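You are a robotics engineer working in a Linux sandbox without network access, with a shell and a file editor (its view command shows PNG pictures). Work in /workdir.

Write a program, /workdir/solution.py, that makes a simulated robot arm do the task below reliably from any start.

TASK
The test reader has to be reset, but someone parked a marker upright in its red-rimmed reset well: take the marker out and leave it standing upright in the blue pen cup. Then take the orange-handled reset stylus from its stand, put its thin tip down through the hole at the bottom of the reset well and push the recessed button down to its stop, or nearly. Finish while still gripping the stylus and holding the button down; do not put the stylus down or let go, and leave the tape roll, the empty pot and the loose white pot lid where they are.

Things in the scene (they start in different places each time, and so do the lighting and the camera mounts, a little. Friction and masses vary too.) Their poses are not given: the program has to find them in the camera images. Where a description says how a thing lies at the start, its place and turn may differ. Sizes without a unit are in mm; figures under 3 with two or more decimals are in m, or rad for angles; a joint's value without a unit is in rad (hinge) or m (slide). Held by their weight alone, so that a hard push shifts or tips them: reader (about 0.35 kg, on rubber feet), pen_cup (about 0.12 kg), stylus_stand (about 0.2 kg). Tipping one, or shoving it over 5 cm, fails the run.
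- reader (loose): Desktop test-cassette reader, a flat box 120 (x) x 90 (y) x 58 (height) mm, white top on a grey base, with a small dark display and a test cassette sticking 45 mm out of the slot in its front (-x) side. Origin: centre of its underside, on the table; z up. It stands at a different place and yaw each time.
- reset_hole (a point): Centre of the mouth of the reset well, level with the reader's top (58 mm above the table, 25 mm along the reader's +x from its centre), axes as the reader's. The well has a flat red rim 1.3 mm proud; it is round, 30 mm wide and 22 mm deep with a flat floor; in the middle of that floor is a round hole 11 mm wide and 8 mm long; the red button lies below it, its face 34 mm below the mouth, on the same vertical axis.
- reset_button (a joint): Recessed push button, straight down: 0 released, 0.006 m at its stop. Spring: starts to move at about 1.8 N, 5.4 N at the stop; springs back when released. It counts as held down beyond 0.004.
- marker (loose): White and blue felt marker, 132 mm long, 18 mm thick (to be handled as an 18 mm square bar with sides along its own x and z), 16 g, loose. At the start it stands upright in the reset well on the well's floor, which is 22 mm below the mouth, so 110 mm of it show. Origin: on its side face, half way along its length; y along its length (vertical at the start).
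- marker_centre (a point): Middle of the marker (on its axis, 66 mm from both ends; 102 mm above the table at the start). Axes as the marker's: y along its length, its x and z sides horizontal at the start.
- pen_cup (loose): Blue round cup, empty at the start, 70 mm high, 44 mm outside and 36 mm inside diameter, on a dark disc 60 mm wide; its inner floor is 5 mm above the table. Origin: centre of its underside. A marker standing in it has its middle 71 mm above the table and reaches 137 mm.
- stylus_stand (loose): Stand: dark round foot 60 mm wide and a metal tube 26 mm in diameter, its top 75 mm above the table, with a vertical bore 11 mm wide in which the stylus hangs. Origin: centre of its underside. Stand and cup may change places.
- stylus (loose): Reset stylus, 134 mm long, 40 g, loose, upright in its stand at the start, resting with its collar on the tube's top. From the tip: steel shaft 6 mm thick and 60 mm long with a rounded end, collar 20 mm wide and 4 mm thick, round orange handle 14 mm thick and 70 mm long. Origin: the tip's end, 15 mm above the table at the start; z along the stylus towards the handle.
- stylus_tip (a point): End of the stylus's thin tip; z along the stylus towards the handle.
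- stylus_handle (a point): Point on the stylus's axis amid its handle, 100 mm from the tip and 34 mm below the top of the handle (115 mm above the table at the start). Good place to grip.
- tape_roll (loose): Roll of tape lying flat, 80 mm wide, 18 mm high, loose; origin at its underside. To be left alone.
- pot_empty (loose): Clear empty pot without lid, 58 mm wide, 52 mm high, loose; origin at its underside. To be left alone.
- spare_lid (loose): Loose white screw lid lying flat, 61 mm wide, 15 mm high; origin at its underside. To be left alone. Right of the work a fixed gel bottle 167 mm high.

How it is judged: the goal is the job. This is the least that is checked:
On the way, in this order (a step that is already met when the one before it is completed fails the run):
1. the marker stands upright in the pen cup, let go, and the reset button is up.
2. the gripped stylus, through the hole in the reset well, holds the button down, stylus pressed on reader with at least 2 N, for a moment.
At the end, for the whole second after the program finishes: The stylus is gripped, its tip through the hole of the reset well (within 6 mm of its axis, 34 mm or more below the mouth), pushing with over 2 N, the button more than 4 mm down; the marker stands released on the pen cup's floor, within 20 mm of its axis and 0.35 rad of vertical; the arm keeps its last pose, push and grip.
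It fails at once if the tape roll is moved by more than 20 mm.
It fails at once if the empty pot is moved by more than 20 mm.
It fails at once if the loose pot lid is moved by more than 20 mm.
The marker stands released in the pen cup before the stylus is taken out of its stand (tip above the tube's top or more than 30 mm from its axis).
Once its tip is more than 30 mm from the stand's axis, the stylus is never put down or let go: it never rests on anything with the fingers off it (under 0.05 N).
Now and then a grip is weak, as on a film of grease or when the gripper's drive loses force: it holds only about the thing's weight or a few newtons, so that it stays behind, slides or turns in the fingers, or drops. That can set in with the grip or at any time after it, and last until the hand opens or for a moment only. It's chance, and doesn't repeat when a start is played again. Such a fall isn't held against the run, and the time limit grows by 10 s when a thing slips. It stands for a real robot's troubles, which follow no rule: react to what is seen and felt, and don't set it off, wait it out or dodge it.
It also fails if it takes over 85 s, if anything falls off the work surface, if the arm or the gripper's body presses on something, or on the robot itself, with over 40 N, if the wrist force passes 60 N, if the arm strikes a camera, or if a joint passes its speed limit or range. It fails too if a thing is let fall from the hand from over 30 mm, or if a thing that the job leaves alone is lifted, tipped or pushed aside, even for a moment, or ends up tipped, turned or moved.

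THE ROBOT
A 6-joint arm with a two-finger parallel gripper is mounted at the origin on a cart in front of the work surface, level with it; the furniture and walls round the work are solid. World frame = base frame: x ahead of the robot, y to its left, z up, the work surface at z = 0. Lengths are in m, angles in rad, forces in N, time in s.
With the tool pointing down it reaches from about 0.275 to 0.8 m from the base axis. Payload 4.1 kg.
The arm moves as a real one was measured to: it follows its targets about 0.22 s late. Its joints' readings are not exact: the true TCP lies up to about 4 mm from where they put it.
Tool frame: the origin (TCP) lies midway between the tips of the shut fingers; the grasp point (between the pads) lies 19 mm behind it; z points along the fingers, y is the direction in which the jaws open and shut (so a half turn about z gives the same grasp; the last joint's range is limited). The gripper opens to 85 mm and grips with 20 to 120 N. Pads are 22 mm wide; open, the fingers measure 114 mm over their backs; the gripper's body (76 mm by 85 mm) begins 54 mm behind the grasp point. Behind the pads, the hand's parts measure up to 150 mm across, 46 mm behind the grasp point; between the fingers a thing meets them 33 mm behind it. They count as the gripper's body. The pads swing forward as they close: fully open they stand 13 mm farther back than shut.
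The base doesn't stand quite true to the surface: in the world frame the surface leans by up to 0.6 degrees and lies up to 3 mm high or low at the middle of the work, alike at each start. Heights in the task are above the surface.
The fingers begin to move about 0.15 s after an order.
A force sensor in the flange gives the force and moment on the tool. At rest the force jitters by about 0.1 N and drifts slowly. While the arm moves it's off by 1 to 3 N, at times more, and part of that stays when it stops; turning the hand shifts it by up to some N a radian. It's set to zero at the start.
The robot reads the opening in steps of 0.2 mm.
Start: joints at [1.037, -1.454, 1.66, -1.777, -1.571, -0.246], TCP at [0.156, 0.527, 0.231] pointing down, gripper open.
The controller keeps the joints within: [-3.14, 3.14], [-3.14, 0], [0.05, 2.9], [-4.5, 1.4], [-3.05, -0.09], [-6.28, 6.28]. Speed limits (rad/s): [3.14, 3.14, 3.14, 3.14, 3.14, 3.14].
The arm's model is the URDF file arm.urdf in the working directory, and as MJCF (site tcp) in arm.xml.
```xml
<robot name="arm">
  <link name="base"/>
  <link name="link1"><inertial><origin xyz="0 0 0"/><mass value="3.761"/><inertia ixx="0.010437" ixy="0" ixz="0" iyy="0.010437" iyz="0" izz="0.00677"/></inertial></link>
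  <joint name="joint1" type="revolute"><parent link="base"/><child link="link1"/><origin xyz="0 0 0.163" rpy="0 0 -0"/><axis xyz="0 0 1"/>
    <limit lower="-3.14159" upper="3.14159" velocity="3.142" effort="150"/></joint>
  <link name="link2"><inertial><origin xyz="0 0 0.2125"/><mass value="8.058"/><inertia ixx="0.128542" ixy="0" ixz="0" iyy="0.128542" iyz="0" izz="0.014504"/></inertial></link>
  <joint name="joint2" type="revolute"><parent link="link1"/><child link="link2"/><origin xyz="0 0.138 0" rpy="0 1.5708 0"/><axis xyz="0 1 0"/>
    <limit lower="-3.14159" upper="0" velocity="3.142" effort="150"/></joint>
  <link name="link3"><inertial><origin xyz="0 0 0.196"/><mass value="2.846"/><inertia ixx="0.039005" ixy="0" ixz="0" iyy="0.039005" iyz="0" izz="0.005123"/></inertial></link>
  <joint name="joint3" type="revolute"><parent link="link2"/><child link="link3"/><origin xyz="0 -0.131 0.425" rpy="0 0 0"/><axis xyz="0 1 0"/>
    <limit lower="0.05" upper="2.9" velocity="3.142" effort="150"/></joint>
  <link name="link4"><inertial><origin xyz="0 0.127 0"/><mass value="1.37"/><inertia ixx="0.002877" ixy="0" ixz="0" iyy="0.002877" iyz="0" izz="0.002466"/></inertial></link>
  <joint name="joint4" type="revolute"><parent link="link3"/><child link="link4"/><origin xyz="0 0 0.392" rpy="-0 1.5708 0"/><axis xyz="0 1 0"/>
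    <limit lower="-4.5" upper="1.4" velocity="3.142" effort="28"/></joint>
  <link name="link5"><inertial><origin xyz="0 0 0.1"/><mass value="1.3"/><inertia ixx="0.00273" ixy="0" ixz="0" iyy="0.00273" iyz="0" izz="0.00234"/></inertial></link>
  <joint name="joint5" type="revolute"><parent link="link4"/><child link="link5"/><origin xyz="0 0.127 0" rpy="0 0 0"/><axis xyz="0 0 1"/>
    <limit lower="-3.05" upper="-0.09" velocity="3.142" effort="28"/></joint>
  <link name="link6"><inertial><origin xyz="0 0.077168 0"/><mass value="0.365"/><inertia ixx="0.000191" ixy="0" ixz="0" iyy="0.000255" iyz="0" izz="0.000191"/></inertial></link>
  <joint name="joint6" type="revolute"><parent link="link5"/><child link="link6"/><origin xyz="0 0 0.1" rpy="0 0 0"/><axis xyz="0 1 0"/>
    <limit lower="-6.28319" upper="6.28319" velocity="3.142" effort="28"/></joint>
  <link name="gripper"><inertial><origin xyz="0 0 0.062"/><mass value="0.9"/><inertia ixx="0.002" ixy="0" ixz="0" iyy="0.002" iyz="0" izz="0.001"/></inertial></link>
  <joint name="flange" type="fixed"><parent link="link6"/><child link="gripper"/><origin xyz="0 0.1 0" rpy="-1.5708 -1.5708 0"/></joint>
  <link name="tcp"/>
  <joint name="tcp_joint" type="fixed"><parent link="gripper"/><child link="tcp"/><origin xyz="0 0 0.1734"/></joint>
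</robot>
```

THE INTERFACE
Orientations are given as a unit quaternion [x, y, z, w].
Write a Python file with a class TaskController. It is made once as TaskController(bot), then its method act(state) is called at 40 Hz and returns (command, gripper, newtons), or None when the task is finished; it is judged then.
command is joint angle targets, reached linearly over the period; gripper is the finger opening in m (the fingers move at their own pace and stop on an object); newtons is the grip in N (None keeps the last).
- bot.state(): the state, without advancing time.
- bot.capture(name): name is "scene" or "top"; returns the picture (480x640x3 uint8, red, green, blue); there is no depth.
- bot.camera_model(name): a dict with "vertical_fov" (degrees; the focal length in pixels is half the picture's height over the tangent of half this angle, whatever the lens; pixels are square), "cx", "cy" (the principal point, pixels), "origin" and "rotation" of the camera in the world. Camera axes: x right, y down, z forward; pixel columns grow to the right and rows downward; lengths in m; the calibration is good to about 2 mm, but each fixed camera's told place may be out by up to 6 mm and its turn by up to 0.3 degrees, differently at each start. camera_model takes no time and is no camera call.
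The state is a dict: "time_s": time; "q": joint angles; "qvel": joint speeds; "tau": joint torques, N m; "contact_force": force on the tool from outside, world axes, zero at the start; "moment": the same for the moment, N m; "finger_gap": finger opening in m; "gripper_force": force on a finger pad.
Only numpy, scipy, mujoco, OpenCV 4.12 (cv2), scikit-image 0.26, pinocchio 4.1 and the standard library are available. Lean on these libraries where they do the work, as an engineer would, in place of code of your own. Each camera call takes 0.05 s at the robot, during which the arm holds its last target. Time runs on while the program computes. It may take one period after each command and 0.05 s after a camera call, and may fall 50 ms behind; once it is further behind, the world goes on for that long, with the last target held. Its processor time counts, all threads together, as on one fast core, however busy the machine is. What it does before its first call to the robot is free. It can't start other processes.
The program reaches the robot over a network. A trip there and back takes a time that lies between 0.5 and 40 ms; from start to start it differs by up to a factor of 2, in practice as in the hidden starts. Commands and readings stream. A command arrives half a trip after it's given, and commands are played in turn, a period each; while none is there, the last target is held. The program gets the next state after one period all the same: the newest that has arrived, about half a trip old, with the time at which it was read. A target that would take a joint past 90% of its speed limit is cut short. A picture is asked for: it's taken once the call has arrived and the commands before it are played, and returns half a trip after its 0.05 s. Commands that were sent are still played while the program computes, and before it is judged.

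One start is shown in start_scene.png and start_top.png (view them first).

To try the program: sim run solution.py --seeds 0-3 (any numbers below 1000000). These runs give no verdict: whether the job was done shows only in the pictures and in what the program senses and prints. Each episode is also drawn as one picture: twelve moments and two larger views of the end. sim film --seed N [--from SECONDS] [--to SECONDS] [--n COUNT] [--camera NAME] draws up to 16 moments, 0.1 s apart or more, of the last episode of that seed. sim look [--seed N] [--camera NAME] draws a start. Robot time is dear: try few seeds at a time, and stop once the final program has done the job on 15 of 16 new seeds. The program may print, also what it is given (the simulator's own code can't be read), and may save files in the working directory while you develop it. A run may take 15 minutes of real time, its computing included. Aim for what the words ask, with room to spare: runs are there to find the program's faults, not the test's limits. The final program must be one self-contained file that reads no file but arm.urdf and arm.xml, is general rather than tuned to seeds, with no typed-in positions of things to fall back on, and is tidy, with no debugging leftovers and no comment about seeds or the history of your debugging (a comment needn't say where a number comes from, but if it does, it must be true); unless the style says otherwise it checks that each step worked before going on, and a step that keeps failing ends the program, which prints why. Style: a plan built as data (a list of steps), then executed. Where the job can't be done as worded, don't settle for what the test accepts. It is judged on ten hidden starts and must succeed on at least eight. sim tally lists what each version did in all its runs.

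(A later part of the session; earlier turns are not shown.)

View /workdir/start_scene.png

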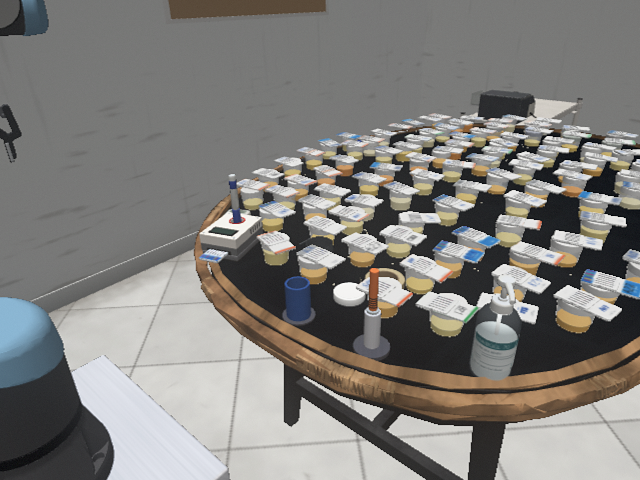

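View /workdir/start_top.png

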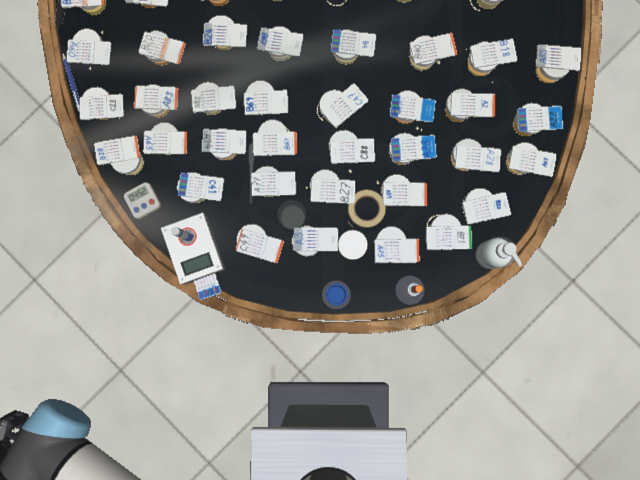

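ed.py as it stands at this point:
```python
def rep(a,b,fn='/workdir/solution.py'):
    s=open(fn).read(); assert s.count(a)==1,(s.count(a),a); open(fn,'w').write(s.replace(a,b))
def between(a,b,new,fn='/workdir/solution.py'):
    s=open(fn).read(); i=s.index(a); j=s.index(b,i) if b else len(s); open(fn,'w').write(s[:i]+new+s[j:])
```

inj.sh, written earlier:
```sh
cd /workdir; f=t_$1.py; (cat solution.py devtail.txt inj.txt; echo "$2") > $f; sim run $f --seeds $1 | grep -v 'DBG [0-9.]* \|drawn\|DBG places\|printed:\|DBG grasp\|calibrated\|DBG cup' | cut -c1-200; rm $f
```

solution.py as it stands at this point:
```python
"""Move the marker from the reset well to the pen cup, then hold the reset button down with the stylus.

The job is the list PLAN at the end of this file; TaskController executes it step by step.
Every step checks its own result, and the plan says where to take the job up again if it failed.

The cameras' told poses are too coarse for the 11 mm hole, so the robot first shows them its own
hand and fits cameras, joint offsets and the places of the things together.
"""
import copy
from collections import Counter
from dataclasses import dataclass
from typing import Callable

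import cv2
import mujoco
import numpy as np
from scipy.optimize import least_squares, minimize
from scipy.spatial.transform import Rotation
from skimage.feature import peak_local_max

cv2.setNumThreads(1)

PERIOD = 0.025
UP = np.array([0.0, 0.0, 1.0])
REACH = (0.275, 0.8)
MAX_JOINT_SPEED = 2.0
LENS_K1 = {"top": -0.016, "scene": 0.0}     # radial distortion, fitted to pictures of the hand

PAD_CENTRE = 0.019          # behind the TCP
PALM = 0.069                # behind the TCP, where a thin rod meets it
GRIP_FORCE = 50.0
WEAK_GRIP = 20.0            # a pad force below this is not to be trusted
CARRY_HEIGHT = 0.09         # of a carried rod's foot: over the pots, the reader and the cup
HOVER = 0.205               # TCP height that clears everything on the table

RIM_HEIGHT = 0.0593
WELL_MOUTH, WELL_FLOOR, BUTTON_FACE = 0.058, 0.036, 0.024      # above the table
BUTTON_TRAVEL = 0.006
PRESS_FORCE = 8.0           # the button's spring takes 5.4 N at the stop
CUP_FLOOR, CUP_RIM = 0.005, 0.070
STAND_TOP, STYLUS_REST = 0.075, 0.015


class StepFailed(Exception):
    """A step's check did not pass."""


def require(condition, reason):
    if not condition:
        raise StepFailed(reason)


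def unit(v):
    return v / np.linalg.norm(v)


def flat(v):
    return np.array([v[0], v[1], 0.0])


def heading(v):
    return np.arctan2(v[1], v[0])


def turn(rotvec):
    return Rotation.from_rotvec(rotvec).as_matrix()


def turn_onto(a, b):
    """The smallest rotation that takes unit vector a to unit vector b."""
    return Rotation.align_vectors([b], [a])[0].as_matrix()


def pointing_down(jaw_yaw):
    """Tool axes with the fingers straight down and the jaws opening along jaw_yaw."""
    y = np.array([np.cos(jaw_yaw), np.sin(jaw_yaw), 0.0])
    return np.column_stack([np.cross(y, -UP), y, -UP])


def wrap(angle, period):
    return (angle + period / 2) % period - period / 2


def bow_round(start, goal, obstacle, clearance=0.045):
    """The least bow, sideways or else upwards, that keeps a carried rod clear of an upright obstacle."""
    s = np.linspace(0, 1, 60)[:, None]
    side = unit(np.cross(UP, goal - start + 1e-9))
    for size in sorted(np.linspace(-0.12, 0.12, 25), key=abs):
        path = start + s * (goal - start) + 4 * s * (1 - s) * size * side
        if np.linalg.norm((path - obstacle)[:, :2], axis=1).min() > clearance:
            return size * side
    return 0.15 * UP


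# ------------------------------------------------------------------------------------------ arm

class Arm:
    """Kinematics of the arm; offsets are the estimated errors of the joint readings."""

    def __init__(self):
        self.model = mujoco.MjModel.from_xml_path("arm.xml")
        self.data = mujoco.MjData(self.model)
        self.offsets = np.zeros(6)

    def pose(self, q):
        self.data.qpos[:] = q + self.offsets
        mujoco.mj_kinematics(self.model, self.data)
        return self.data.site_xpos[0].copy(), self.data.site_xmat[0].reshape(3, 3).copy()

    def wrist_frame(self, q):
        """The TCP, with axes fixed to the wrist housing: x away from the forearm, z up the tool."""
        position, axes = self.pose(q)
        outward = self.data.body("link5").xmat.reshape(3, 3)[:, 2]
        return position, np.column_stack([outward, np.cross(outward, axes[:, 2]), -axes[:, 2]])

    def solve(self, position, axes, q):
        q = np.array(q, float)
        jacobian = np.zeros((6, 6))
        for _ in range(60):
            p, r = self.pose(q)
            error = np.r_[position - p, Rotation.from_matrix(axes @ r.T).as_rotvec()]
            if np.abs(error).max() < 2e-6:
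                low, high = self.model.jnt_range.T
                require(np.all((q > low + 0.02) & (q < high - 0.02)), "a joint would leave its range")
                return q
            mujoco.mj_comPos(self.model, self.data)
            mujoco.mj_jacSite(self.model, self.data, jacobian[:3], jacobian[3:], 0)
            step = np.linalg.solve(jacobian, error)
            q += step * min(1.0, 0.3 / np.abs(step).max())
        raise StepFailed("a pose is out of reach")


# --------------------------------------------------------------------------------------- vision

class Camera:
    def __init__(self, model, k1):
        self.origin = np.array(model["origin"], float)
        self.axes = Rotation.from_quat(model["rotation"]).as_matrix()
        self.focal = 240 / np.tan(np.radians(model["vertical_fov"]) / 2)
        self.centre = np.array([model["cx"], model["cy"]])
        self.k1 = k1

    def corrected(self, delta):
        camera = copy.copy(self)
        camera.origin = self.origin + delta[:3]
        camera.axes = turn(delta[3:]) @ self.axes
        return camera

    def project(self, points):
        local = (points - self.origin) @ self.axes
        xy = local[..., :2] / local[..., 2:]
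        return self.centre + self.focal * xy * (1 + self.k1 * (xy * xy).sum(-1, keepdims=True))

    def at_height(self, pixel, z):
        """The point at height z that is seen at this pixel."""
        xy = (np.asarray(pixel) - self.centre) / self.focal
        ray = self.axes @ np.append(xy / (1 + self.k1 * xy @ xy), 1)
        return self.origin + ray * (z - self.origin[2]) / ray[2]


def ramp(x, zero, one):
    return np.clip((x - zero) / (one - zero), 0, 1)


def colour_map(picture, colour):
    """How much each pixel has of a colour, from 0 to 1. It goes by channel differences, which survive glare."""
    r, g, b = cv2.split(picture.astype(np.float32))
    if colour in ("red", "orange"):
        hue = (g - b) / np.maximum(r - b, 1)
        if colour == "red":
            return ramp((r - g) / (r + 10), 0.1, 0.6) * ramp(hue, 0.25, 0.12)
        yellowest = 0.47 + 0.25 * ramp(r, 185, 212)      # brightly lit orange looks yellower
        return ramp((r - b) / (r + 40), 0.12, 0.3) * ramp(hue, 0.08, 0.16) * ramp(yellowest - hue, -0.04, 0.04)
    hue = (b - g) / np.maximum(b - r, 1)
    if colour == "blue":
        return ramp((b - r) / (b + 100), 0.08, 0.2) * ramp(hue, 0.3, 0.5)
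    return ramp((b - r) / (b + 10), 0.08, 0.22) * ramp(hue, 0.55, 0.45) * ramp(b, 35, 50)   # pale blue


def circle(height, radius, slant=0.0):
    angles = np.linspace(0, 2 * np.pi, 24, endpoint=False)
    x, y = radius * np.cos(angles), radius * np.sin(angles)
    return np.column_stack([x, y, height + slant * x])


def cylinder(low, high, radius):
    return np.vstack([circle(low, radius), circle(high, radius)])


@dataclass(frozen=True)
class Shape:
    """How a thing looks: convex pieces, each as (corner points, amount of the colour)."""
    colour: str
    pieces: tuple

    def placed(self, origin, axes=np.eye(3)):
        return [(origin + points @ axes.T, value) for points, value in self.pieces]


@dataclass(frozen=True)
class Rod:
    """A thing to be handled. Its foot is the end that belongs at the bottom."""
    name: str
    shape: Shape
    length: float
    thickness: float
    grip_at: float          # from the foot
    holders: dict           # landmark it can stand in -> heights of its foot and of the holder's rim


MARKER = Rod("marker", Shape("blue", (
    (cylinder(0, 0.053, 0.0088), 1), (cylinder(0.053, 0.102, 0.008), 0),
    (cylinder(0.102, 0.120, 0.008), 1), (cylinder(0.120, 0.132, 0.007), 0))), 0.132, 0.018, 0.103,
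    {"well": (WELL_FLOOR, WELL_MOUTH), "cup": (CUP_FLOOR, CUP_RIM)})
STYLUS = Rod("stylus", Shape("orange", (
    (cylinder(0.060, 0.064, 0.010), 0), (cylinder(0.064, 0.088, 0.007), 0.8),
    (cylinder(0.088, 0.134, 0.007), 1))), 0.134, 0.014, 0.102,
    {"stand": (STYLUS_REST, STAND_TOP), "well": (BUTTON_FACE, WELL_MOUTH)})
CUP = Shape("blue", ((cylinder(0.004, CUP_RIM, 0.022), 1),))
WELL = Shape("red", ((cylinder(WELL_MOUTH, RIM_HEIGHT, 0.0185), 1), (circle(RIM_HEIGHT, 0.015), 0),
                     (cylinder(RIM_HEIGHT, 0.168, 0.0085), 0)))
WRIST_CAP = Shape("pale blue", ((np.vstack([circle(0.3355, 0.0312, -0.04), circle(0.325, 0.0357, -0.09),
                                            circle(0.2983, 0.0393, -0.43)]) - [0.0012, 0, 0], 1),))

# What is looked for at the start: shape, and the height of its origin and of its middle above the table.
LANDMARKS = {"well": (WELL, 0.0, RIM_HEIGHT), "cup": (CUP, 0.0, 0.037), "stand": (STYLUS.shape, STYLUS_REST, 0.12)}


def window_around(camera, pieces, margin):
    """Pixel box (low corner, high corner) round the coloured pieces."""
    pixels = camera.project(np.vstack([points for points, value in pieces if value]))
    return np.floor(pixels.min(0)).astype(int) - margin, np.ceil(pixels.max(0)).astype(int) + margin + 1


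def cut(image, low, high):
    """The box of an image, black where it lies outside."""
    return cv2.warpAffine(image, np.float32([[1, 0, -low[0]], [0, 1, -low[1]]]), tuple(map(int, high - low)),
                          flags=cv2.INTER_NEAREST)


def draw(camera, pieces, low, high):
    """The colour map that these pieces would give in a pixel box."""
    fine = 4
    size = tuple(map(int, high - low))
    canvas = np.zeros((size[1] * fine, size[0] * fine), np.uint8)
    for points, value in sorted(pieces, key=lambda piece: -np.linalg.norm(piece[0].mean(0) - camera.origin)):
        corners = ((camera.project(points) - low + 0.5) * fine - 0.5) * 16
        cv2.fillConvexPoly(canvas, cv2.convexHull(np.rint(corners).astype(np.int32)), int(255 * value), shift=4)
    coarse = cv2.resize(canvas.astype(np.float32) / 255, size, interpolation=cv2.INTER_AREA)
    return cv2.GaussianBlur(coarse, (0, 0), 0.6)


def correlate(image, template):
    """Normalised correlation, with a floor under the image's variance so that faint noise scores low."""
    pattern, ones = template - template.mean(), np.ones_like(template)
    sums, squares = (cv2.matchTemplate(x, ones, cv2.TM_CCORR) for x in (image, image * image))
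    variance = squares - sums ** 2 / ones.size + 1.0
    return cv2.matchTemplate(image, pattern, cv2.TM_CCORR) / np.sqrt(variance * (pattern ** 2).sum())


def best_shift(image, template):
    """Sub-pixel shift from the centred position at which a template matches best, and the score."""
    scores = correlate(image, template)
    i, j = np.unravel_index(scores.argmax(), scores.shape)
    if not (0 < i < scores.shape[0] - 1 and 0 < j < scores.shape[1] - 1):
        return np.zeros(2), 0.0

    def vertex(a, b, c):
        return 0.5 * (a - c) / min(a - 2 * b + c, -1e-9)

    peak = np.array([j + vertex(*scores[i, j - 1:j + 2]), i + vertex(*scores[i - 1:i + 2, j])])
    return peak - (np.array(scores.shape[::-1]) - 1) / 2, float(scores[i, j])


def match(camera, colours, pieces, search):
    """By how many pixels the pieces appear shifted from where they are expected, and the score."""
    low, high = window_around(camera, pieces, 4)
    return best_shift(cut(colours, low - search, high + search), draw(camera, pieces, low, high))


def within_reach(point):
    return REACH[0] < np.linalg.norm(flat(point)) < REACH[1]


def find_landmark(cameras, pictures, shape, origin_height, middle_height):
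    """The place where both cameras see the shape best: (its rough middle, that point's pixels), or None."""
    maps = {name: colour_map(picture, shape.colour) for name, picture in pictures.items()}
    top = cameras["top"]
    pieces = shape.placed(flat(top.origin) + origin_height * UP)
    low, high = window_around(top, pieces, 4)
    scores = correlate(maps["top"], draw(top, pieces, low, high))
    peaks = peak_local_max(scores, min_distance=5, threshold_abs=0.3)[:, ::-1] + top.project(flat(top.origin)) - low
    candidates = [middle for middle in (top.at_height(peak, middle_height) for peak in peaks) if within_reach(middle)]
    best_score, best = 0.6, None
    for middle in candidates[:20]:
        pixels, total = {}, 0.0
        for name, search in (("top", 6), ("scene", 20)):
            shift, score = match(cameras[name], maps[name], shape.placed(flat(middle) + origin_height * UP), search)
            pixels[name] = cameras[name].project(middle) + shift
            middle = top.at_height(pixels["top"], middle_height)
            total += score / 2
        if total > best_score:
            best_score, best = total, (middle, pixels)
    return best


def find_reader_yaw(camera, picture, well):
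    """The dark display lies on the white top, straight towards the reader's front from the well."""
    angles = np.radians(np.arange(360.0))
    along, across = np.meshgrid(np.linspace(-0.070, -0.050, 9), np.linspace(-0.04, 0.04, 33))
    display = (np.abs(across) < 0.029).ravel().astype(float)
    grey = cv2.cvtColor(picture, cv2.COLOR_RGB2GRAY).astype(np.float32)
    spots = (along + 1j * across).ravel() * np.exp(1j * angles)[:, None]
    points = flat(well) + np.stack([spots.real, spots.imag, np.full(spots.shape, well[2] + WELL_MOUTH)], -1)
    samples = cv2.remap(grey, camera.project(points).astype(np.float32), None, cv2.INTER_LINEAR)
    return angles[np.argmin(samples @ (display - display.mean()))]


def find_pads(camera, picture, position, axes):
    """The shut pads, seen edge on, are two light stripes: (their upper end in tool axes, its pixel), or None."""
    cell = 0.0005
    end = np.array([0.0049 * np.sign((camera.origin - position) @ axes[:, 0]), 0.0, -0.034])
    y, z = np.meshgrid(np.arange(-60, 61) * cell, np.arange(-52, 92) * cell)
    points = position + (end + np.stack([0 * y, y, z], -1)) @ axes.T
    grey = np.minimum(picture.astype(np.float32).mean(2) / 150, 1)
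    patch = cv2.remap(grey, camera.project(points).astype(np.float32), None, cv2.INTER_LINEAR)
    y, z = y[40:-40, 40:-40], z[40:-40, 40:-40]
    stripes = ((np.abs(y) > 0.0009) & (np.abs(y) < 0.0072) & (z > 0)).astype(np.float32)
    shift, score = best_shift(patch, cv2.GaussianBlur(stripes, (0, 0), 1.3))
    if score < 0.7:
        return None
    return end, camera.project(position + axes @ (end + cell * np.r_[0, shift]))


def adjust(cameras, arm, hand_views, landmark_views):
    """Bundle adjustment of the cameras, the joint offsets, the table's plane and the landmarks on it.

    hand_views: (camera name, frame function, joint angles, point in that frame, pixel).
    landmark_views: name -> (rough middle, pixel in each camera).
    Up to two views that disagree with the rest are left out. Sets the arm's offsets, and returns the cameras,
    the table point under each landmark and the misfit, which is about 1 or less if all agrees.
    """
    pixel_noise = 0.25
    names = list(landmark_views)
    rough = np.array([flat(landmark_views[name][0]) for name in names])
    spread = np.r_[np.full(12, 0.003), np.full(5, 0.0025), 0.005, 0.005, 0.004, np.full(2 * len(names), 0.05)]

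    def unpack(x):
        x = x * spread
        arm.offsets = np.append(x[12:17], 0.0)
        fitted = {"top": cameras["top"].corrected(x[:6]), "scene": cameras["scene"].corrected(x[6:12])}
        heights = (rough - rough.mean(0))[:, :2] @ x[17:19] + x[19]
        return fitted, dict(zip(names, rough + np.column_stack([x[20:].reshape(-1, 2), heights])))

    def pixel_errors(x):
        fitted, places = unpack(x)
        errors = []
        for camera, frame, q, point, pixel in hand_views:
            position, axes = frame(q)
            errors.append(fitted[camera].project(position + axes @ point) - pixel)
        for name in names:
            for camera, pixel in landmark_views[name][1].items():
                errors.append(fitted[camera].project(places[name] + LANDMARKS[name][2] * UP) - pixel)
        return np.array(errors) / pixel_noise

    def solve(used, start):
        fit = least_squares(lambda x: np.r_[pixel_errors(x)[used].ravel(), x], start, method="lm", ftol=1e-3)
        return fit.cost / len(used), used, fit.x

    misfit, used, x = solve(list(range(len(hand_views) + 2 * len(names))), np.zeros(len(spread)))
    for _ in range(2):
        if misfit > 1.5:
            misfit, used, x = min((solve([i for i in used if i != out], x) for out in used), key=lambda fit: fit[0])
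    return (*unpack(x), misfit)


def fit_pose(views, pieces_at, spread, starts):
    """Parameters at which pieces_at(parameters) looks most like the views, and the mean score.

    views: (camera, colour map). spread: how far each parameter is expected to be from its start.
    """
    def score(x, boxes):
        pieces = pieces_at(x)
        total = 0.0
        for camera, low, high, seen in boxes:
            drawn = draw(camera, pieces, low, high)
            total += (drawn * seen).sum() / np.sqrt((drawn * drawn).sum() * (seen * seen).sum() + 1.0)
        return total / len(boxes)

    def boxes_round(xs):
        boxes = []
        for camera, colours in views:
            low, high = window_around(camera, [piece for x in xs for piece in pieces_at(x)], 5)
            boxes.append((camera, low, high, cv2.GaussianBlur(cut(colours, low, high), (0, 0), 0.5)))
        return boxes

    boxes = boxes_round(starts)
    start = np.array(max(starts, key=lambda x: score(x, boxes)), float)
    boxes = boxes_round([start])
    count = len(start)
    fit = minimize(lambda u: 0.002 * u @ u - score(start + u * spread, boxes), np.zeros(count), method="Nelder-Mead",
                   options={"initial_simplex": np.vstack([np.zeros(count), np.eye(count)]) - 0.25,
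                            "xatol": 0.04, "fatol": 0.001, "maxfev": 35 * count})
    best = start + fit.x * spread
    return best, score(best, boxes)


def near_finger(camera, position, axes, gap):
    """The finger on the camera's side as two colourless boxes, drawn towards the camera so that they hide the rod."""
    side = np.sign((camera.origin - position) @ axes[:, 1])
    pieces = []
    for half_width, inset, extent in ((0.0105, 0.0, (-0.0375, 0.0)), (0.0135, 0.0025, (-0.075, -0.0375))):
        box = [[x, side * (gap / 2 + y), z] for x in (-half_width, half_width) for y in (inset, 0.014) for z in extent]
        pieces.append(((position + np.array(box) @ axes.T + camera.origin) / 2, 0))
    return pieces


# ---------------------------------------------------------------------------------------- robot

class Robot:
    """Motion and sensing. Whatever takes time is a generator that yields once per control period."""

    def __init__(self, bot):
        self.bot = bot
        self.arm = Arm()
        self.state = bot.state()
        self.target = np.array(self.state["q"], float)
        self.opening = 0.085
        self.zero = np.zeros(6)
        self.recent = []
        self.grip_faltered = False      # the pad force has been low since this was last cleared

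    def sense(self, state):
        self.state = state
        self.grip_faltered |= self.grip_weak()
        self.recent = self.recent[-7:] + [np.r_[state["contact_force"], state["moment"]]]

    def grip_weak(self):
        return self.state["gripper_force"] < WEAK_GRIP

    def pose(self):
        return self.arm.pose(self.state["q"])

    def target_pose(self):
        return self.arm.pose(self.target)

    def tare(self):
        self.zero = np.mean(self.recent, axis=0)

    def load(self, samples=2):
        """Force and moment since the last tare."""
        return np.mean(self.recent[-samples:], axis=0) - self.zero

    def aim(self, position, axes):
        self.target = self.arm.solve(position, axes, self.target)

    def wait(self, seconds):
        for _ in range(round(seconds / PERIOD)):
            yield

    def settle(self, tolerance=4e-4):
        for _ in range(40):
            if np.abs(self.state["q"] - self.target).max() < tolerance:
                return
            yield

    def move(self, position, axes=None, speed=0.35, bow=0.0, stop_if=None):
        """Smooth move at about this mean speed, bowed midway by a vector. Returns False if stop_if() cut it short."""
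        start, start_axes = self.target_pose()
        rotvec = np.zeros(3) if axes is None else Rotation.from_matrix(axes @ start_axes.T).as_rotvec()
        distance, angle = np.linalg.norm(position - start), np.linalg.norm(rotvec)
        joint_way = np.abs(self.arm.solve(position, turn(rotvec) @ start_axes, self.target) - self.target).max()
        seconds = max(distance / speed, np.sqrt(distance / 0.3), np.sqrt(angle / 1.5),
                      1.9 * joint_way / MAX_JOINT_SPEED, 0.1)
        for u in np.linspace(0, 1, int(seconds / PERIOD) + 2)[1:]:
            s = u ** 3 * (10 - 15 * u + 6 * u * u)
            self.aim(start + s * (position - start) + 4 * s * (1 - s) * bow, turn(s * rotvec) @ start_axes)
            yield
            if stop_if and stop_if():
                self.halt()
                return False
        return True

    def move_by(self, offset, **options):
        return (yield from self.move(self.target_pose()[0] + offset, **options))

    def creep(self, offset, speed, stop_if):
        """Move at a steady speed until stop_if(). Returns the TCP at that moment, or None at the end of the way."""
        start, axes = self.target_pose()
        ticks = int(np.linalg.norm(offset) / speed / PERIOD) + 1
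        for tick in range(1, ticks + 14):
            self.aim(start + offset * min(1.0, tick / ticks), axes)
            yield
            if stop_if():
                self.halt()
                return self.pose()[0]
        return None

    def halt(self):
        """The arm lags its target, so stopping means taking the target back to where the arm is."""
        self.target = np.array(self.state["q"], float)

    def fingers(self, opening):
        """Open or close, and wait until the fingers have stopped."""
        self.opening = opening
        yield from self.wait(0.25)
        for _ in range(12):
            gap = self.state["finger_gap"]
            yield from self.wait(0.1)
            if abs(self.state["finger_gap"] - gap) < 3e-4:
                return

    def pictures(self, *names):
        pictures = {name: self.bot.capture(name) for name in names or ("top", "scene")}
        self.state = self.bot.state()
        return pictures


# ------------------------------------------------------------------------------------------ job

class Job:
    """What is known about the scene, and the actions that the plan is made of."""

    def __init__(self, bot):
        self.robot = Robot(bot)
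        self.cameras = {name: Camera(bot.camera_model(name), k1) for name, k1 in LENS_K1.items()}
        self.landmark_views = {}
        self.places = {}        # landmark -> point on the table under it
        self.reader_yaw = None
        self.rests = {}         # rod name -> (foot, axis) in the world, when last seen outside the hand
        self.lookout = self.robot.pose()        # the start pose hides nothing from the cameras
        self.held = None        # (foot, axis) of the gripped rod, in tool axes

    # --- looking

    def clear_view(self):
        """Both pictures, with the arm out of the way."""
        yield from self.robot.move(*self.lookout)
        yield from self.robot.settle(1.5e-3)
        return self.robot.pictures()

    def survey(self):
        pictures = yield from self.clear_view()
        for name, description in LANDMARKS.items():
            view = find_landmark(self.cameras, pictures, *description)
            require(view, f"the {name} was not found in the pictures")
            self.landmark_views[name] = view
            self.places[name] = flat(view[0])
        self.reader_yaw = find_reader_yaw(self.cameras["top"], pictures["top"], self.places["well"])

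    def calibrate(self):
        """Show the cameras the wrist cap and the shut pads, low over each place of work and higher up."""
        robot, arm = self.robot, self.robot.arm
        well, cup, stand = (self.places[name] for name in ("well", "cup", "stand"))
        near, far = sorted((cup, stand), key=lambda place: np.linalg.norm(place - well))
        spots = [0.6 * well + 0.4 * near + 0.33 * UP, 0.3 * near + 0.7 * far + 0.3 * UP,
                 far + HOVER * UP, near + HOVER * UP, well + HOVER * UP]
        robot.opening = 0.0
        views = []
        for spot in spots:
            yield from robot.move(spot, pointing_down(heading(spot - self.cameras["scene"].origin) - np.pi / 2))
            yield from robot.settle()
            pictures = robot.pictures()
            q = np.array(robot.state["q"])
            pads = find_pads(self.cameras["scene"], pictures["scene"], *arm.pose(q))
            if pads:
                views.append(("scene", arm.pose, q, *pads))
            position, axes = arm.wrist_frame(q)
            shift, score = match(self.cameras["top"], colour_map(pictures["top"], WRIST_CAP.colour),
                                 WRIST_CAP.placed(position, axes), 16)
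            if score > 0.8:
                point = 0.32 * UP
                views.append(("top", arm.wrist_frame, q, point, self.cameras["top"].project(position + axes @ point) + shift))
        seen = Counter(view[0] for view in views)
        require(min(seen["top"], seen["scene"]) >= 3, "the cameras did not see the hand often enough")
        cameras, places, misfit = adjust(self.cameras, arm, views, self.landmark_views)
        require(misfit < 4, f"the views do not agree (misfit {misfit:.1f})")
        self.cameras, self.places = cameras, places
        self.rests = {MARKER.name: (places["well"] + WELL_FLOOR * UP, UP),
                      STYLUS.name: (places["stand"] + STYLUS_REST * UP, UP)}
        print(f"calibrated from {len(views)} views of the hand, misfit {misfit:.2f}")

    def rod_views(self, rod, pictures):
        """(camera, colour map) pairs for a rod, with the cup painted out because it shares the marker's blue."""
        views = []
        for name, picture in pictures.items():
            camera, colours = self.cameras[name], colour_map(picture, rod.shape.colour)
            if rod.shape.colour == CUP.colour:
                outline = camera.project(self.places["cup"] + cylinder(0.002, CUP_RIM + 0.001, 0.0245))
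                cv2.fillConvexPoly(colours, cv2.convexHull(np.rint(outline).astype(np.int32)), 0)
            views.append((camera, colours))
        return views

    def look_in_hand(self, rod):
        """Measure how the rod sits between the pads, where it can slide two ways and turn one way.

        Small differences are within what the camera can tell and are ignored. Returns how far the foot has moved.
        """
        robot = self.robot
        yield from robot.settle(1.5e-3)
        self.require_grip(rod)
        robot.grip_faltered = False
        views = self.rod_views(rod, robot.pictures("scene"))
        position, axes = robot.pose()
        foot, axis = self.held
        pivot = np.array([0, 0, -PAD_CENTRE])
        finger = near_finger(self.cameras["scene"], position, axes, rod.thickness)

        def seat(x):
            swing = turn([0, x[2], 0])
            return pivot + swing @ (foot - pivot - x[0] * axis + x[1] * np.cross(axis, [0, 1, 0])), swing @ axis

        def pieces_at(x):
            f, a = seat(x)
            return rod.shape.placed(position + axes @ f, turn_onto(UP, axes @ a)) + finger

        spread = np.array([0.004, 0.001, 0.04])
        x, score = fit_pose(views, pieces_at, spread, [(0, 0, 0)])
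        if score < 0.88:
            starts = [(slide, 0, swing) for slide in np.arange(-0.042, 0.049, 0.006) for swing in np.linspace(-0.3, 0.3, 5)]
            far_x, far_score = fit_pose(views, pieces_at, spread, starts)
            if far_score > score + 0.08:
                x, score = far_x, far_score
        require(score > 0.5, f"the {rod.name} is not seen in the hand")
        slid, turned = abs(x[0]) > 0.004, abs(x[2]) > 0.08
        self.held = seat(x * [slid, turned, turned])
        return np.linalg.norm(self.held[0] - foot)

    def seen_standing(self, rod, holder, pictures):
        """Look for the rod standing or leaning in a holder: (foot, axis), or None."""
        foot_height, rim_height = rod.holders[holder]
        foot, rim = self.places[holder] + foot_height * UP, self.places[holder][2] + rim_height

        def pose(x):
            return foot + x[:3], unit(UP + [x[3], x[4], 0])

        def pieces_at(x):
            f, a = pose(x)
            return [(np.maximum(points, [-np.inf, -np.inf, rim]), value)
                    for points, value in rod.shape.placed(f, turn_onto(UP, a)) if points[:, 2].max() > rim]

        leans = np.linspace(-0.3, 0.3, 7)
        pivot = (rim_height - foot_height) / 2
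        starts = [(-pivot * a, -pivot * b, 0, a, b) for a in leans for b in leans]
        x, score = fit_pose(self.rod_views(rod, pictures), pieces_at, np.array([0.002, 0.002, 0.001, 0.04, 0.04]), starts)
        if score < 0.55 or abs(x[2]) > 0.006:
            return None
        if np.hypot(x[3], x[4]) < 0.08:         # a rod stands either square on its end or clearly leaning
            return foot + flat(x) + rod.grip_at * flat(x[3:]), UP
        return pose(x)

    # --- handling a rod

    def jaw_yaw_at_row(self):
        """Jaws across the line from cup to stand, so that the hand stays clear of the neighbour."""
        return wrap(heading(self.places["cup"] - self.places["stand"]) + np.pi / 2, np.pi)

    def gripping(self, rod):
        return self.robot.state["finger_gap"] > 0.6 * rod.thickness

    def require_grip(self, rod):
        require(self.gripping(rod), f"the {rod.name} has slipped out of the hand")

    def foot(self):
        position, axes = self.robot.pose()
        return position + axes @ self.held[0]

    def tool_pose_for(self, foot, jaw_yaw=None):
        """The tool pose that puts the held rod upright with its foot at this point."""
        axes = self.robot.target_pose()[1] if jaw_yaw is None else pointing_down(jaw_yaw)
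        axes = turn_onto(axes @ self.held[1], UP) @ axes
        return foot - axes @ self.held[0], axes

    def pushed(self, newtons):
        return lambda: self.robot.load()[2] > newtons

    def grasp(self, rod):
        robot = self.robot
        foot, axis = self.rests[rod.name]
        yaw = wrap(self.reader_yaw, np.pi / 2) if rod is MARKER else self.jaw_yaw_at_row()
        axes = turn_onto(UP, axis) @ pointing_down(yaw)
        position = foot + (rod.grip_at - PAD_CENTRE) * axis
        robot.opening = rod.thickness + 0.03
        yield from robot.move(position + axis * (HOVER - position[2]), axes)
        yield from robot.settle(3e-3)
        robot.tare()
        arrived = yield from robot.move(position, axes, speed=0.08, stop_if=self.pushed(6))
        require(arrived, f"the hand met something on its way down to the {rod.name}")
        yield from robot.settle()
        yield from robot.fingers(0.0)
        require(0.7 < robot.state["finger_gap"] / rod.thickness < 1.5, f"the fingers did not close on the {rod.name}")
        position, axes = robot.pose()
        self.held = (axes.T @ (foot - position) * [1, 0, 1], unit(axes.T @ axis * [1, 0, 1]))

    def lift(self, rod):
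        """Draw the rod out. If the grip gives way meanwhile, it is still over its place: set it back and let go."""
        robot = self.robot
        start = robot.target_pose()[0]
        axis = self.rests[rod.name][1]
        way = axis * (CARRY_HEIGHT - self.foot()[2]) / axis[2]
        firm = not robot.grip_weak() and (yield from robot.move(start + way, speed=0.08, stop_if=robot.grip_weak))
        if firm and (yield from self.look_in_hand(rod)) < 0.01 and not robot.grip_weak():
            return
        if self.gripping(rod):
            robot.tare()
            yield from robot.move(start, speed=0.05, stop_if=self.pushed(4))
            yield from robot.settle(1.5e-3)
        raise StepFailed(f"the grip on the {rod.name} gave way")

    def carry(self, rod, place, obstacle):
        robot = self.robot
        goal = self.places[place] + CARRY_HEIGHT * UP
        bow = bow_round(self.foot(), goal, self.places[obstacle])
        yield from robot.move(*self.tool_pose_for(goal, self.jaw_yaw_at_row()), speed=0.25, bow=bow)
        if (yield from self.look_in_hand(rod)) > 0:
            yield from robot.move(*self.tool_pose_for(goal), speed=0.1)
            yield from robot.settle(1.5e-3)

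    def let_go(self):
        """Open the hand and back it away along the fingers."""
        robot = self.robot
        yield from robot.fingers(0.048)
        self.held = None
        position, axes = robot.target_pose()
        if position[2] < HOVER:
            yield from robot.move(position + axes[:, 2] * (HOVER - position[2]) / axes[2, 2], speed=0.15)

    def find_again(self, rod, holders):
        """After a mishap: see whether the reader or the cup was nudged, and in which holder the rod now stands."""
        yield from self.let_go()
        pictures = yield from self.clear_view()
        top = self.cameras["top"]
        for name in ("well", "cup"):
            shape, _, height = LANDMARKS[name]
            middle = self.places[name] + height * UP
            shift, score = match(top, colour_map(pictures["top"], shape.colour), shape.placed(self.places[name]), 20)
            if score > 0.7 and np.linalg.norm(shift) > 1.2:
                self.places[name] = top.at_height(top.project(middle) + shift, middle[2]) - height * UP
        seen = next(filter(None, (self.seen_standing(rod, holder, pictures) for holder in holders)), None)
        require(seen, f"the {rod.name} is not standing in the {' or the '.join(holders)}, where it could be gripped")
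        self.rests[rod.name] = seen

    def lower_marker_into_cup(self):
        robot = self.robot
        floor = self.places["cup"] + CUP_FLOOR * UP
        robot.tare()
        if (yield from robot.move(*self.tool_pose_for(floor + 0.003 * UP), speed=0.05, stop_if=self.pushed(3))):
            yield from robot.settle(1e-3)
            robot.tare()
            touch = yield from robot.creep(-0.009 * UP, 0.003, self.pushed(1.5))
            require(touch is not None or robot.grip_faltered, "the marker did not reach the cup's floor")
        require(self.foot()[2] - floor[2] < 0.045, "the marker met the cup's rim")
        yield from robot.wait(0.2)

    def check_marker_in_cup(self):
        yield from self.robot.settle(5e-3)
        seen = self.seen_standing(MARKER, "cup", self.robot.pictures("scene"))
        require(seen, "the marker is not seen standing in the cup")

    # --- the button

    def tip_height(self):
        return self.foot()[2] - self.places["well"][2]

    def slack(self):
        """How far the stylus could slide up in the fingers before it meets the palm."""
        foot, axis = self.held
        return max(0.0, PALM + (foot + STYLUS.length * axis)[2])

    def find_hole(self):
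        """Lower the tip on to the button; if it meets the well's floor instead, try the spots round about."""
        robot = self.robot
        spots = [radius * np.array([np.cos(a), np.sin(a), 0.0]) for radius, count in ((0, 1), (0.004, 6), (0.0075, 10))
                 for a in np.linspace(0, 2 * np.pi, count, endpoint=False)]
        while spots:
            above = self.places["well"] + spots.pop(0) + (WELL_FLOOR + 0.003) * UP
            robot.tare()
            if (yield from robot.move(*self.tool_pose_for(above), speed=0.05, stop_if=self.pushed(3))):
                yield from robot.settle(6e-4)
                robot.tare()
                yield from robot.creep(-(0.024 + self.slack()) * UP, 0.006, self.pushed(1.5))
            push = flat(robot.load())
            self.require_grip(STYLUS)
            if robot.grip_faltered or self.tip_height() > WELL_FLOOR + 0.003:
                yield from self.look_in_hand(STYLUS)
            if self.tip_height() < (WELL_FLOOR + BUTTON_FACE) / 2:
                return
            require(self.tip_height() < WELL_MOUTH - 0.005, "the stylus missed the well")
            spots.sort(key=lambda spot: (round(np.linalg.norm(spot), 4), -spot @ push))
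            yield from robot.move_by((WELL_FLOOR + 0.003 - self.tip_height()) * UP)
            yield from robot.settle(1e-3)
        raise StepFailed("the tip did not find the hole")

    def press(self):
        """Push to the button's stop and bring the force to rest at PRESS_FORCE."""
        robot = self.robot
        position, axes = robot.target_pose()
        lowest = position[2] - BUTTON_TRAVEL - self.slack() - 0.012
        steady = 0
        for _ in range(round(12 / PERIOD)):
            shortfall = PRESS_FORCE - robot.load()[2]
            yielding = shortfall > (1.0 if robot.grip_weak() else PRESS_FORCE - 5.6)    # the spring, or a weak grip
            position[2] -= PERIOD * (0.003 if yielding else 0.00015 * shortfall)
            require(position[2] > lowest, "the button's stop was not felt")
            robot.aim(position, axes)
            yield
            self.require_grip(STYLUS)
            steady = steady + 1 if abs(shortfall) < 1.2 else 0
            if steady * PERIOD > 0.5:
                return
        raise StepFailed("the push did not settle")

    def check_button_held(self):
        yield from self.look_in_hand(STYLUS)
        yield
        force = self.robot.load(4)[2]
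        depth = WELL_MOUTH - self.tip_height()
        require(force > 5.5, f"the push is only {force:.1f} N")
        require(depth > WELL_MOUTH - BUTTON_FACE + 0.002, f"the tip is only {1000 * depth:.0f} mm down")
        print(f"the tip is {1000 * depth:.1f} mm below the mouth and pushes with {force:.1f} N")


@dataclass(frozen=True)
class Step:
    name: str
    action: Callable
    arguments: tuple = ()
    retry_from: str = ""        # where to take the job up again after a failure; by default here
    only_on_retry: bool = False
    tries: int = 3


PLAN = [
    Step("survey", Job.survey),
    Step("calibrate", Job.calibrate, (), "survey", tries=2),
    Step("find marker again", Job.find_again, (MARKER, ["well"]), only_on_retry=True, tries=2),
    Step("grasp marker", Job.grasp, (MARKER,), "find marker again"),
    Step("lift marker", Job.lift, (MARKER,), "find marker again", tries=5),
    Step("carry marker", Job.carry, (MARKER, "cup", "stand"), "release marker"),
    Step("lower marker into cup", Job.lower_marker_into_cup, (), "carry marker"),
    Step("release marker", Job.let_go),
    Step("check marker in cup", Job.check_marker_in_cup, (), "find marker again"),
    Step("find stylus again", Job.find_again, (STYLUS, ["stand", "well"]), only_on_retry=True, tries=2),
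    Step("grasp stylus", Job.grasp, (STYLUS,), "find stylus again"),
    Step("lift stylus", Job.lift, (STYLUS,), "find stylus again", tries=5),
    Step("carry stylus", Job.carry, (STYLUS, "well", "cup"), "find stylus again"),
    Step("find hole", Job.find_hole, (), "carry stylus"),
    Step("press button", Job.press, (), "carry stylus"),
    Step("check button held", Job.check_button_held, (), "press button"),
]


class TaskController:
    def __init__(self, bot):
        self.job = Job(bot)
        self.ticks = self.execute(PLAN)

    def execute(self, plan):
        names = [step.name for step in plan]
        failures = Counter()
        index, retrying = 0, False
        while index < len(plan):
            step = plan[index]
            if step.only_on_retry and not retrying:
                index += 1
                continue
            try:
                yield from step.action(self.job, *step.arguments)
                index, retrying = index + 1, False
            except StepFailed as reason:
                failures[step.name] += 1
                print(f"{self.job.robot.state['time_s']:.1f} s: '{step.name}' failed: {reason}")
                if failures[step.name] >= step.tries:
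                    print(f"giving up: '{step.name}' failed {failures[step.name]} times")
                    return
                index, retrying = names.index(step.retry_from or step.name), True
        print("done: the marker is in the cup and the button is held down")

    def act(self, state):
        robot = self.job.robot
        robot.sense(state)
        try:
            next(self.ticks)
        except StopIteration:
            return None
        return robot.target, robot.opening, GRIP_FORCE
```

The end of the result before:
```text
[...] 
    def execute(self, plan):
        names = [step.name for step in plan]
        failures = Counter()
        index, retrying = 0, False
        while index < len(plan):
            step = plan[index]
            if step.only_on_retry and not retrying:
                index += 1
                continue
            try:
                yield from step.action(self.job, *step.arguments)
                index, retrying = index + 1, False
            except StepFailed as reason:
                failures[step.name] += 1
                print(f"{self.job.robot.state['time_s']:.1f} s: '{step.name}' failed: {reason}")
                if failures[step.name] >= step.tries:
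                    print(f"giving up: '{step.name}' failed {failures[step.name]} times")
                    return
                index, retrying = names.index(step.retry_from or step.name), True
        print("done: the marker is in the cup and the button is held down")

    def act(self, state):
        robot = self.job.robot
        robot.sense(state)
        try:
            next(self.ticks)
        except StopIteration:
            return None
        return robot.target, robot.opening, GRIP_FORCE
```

```bash
cd /workdir; python3 - <<'E'
from ed import *
rep('''        require(score > 0.5, f"the {rod.name} is not seen in the hand")
''','''        if score < 0.5:
            print(f"the {rod.name} is felt in the hand but not seen; going on by touch")
            return 0.0
''')
rep('''    def grasp(self, rod):
''','''    def descend(self, foot):
        """Take the held rod down until its foot is at this point. Returns False if it touched something first.

        Once the grip has faltered the rod may hang lower than thought, so the rest of the way is slow.
        """
        robot = self.robot
        position, axes = self.tool_pose_for(foot)
        touching = self.pushed(3)
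        robot.tare()
        if not robot.grip_faltered:
            if (yield from robot.move(position, axes, speed=0.045, stop_if=lambda: touching() or robot.grip_faltered)):
                return True
            if touching():
                return False
        return not (yield from robot.creep(position - robot.target_pose()[0], 0.012, touching))

    def grasp(self, rod):
''')
rep('''Returns the TCP at that moment, or None at the end of the way."""''','''Returns False if the way ended first."""''')
rep('''                return self.pose()[0]
        return None''','''                return True
        return False''')
rep('''            yield from robot.move(start, speed=0.05, stop_if=self.pushed(4))
            yield from robot.settle(1.5e-3)
''','''            yield from robot.creep(start - robot.target_pose()[0], 0.012, self.pushed(3))
''')
rep('''        robot.tare()
        if (yield from robot.move(*self.tool_pose_for(floor + 0.003 * UP), speed=0.05, stop_if=self.pushed(3))):
''','''        if (yield from self.descend(floor + 0.003 * UP)):
''')
rep('''            touch = yield from robot.creep(-0.009 * UP, 0.003, self.pushed(1.5))
            require(touch is not None or robot.grip_faltered,''','''            touched = yield from robot.creep(-0.009 * UP, 0.003, self.pushed(1.5))
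            require(touched or robot.grip_faltered,''')
rep('''            above = self.places["well"] + spots.pop(0) + (WELL_FLOOR + 0.003) * UP
            robot.tare()
            if (yield from robot.move(*self.tool_pose_for(above), speed=0.05, stop_if=self.pushed(3))):
''','''            if (yield from self.descend(self.places["well"] + spots.pop(0) + (WELL_FLOOR + 0.003) * UP)):
''')
rep('''        require(self.foot()[2] - floor[2] < 0.045, "the marker met the cup's rim")
''','''        if self.gripping(MARKER) and self.foot()[2] - floor[2] > 0.01:
            yield from self.look_in_hand(MARKER)
        require(self.foot()[2] - floor[2] < 0.045, "the marker met the cup's rim")
''')
rep("GRIP_FORCE = 50.0","GRIP_FORCE = 40.0")
rep('''set it back and let go."""''','''set it back."""''')
rep('''            yield from robot.move_by((WELL_FLOOR + 0.003 - self.tip_height()) * UP)
''','''            yield from robot.move(robot.target_pose()[0] + (WELL_FLOOR + 0.003 - self.tip_height()) * UP)
''')
between('    def move_by','    def creep','')
rep('''                views.append(("top", arm.wrist_frame, q, point, self.cameras["top"].project(position + axes @ point) + shift))''','''                pixel = self.cameras["top"].project(position + axes @ point) + shift
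                views.append(("top", arm.wrist_frame, q, point, pixel))''')
rep('''            starts = [(slide, 0, swing) for slide in np.arange(-0.042, 0.049, 0.006) for swing in np.linspace(-0.3, 0.3, 5)]''','''            starts = [(slide, 0, swing) for slide in np.arange(-0.042, 0.049, 0.006)
                      for swing in np.linspace(-0.3, 0.3, 5)]''')
rep('''        x, score = fit_pose(self.rod_views(rod, pictures), pieces_at, np.array([0.002, 0.002, 0.001, 0.04, 0.04]), starts)''','''        spread = np.array([0.002, 0.002, 0.001, 0.04, 0.04])
        x, score = fit_pose(self.rod_views(rod, pictures), pieces_at, spread, starts)''')
rep('''PRESS_FORCE = 8.0           # the button's spring takes 5.4 N at the stop''','''SPRING_FORCE = 5.4          # of the button, at its stop
PRESS_FORCE = 8.0''')
rep('''            yielding = shortfall > (1.0 if robot.grip_weak() else PRESS_FORCE - 5.6)    # the spring, or a weak grip
''','''            # Brisk while the spring gives or the stylus slides towards the palm, gentle against a hard stop.
            yielding = shortfall > (1.0 if robot.grip_weak() else PRESS_FORCE - SPRING_FORCE - 0.2)
''')
rep("require(force > 5.5,","require(force > SPRING_FORCE,")
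rep("r.move_by(-.0165*UP,speed=.02)","r.move(r.target_pose()[0]-.0165*UP,speed=.02)",'inj.txt')
E
cat >> devtail.txt <<'E'
_fp=fit_pose
def fit_pose(*a):
    x,s=_fp(*a); print('FIT',(x*1e3).round(1),round(s,2)); return x,s
E
cat >> inj.txt <<'E'
def _fakeweak(a,b,stepname):
    orig=Robot.grip_weak; t=[]
    def f(s): t.append(s.robot.state['time_s']); yield
    _ins(stepname,f)
    Robot.grip_weak=lambda r: orig(r) or bool(t and a<r.state['time_s']-t[0]<b)
E
(sh inj.sh 31 "_off(-.004,.004)" > o1 & sh inj.sh 32 "_deep();_fakeweak(.5,1,'lower marker into cup')" > o2 & sh inj.sh 28 "_drop('marker',1.0)" > o3 & sh inj.sh 33 "_fakeweak(.75,1.2,'lift marker');_fakeweak(.9,1.3,'lift stylus')" > o4; wait); cat o1 o2 o3 o4
```

```text
seed 31: ran (47.69 s, 0.28 s of it while the program computed)
  peaks (forces smoothed over 0.04 s; joint_speed as a share of its limit): {'wrist_N': 6.5, 'joint_speed': 0.46}
    12.7 s: 'lift marker' failed: the grip on the marker gave way
    FIT [ 0.2  0.4  0.2 -2.5 -8.3] 0.85
    FIT [-0.8 -0.5 16.4] 0.91
    FIT [-2.4 -1.3  7.6] 0.94
    FIT [ 1.  -0.3  0.3  2.2 -8.1] 0.96
    FIT [-0.5 -1.3 23.5] 0.96
    FIT [-1.  -1.2 25.3] 0.96
    FIT [-0.9 -0.8 24.9] 0.96
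    the tip is 40.7 mm below the mouth and pushes with 7.7 N
    done: the marker is in the cup and the button is held down
    LOG data/s021_6644.pkl
    WEAK at 12.32, 0.25 after grip [16.5  2.5  2.4  2.4  2.4  0.   0.   0. ] [17. 17. 17. 17. 17. 32. 48. 48.]
1 run
seed 32: stopped at 44.38 s: the arm or the gripper's body pressed on something with over 40 N (gripper body on stylus_c3) (44.38 s, 0.23 s of it while the program computed)
  peaks (forces smoothed over 0.04 s; joint_speed as a share of its limit): {'wrist_N': 38.04, 'joint_speed': 0.65}
    FIT [ 0.4 -0.1  6. ] 0.98
    FIT [-2.5 -0.8 -3.8] 0.94
    FIT [  0.4  -0.2   0.1  -2.1 -11.6] 0.98
    35.1 s: 'lift stylus' failed: the grip on the stylus gave way
    FIT [-1.000e-01  3.300e+00  8.000e-01 -1.458e+02 -3.650e+01] 0.85
1 run
seed 28: ran (43.0 s, 0.27 s of it while the program computed)
  peaks (forces smoothed over 0.04 s; joint_speed as a share of its limit): {'wrist_N': 8.91, 'joint_speed': 0.39}
    12.1 s: 'lift marker' failed: the grip on the marker gave way
    FIT [-0.7  0.3  0.1  1.1 -0.6] 0.92
    FIT [-0.2 -0.5 50.4] 0.95
    21.7 s: 'carry marker' failed: the marker has slipped out of the hand
    FIT [ 0.2  0.1 -0.2  0.4 18.2] 0.98
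    FIT [-0.4 -0.2 21.8] 0.97
    FIT [-0.1 -0.7 35.3] 0.96
    FIT [-10.3   0.5  50.7] 0.97
    the tip is 40.8 mm below the mouth and pushes with 8.6 N
    done: the marker is in the cup and the button is held down
    LOG data/s022_8527.pkl
    WEAK at 11.72, 0.28 after grip [11.8  0.5  0.5  0.5  0.5  0.   0.   0. ] [17. 18. 18. 18. 18. 32. 48. 48.]
    WEAK at 21.44, 2.52 after grip [7.5 0.  0.  0.  0.  0.  0.  0. ] [18. 21.  6.  0.  4. 22. 41. 48.]
1 run
seed 33: ran (60.44 s, 0.37 s of it while the program computed)
  peaks (forces smoothed over 0.04 s; joint_speed as a share of its limit): {'wrist_N': 8.72, 'joint_speed': 0.65}
    13.0 s: 'lift marker' failed: the grip on the marker gave way
    FIT [-2.  -0.3  0.   6.8  0.7] 0.93
    FIT [-1.1 -0.5 36.1] 0.95
    FIT [-1.9 -0.8 16.7] 0.96
    FIT [-0.4 -0.   0.1  0.5 -2.1] 0.96
    38.5 s: 'lift stylus' failed: the grip on the stylus gave way
    FIT [ 0.2  0.1 -0.  -2.1  0.6] 0.96
    FIT [-0.9 -0.2 25.3] 0.84
    FIT [-0.9 -0.2 25.3] 0.84
    FIT [-0.8  0.3 11.7] 0.9
    FIT [ 0.2  0.8 26.3] 0.96
    the tip is 39.9 mm below the mouth and pushes with 9.1 N
    done: the marker is in the cup and the button is held down
    LOG data/s023_7957.pkl
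    WEAK at 12.62, 0.28 after grip [16.5  2.   2.   2.   2.   0.   0.   0. ] [17. 18. 18. 18. 18. 31. 48. 48.]
1 run
```

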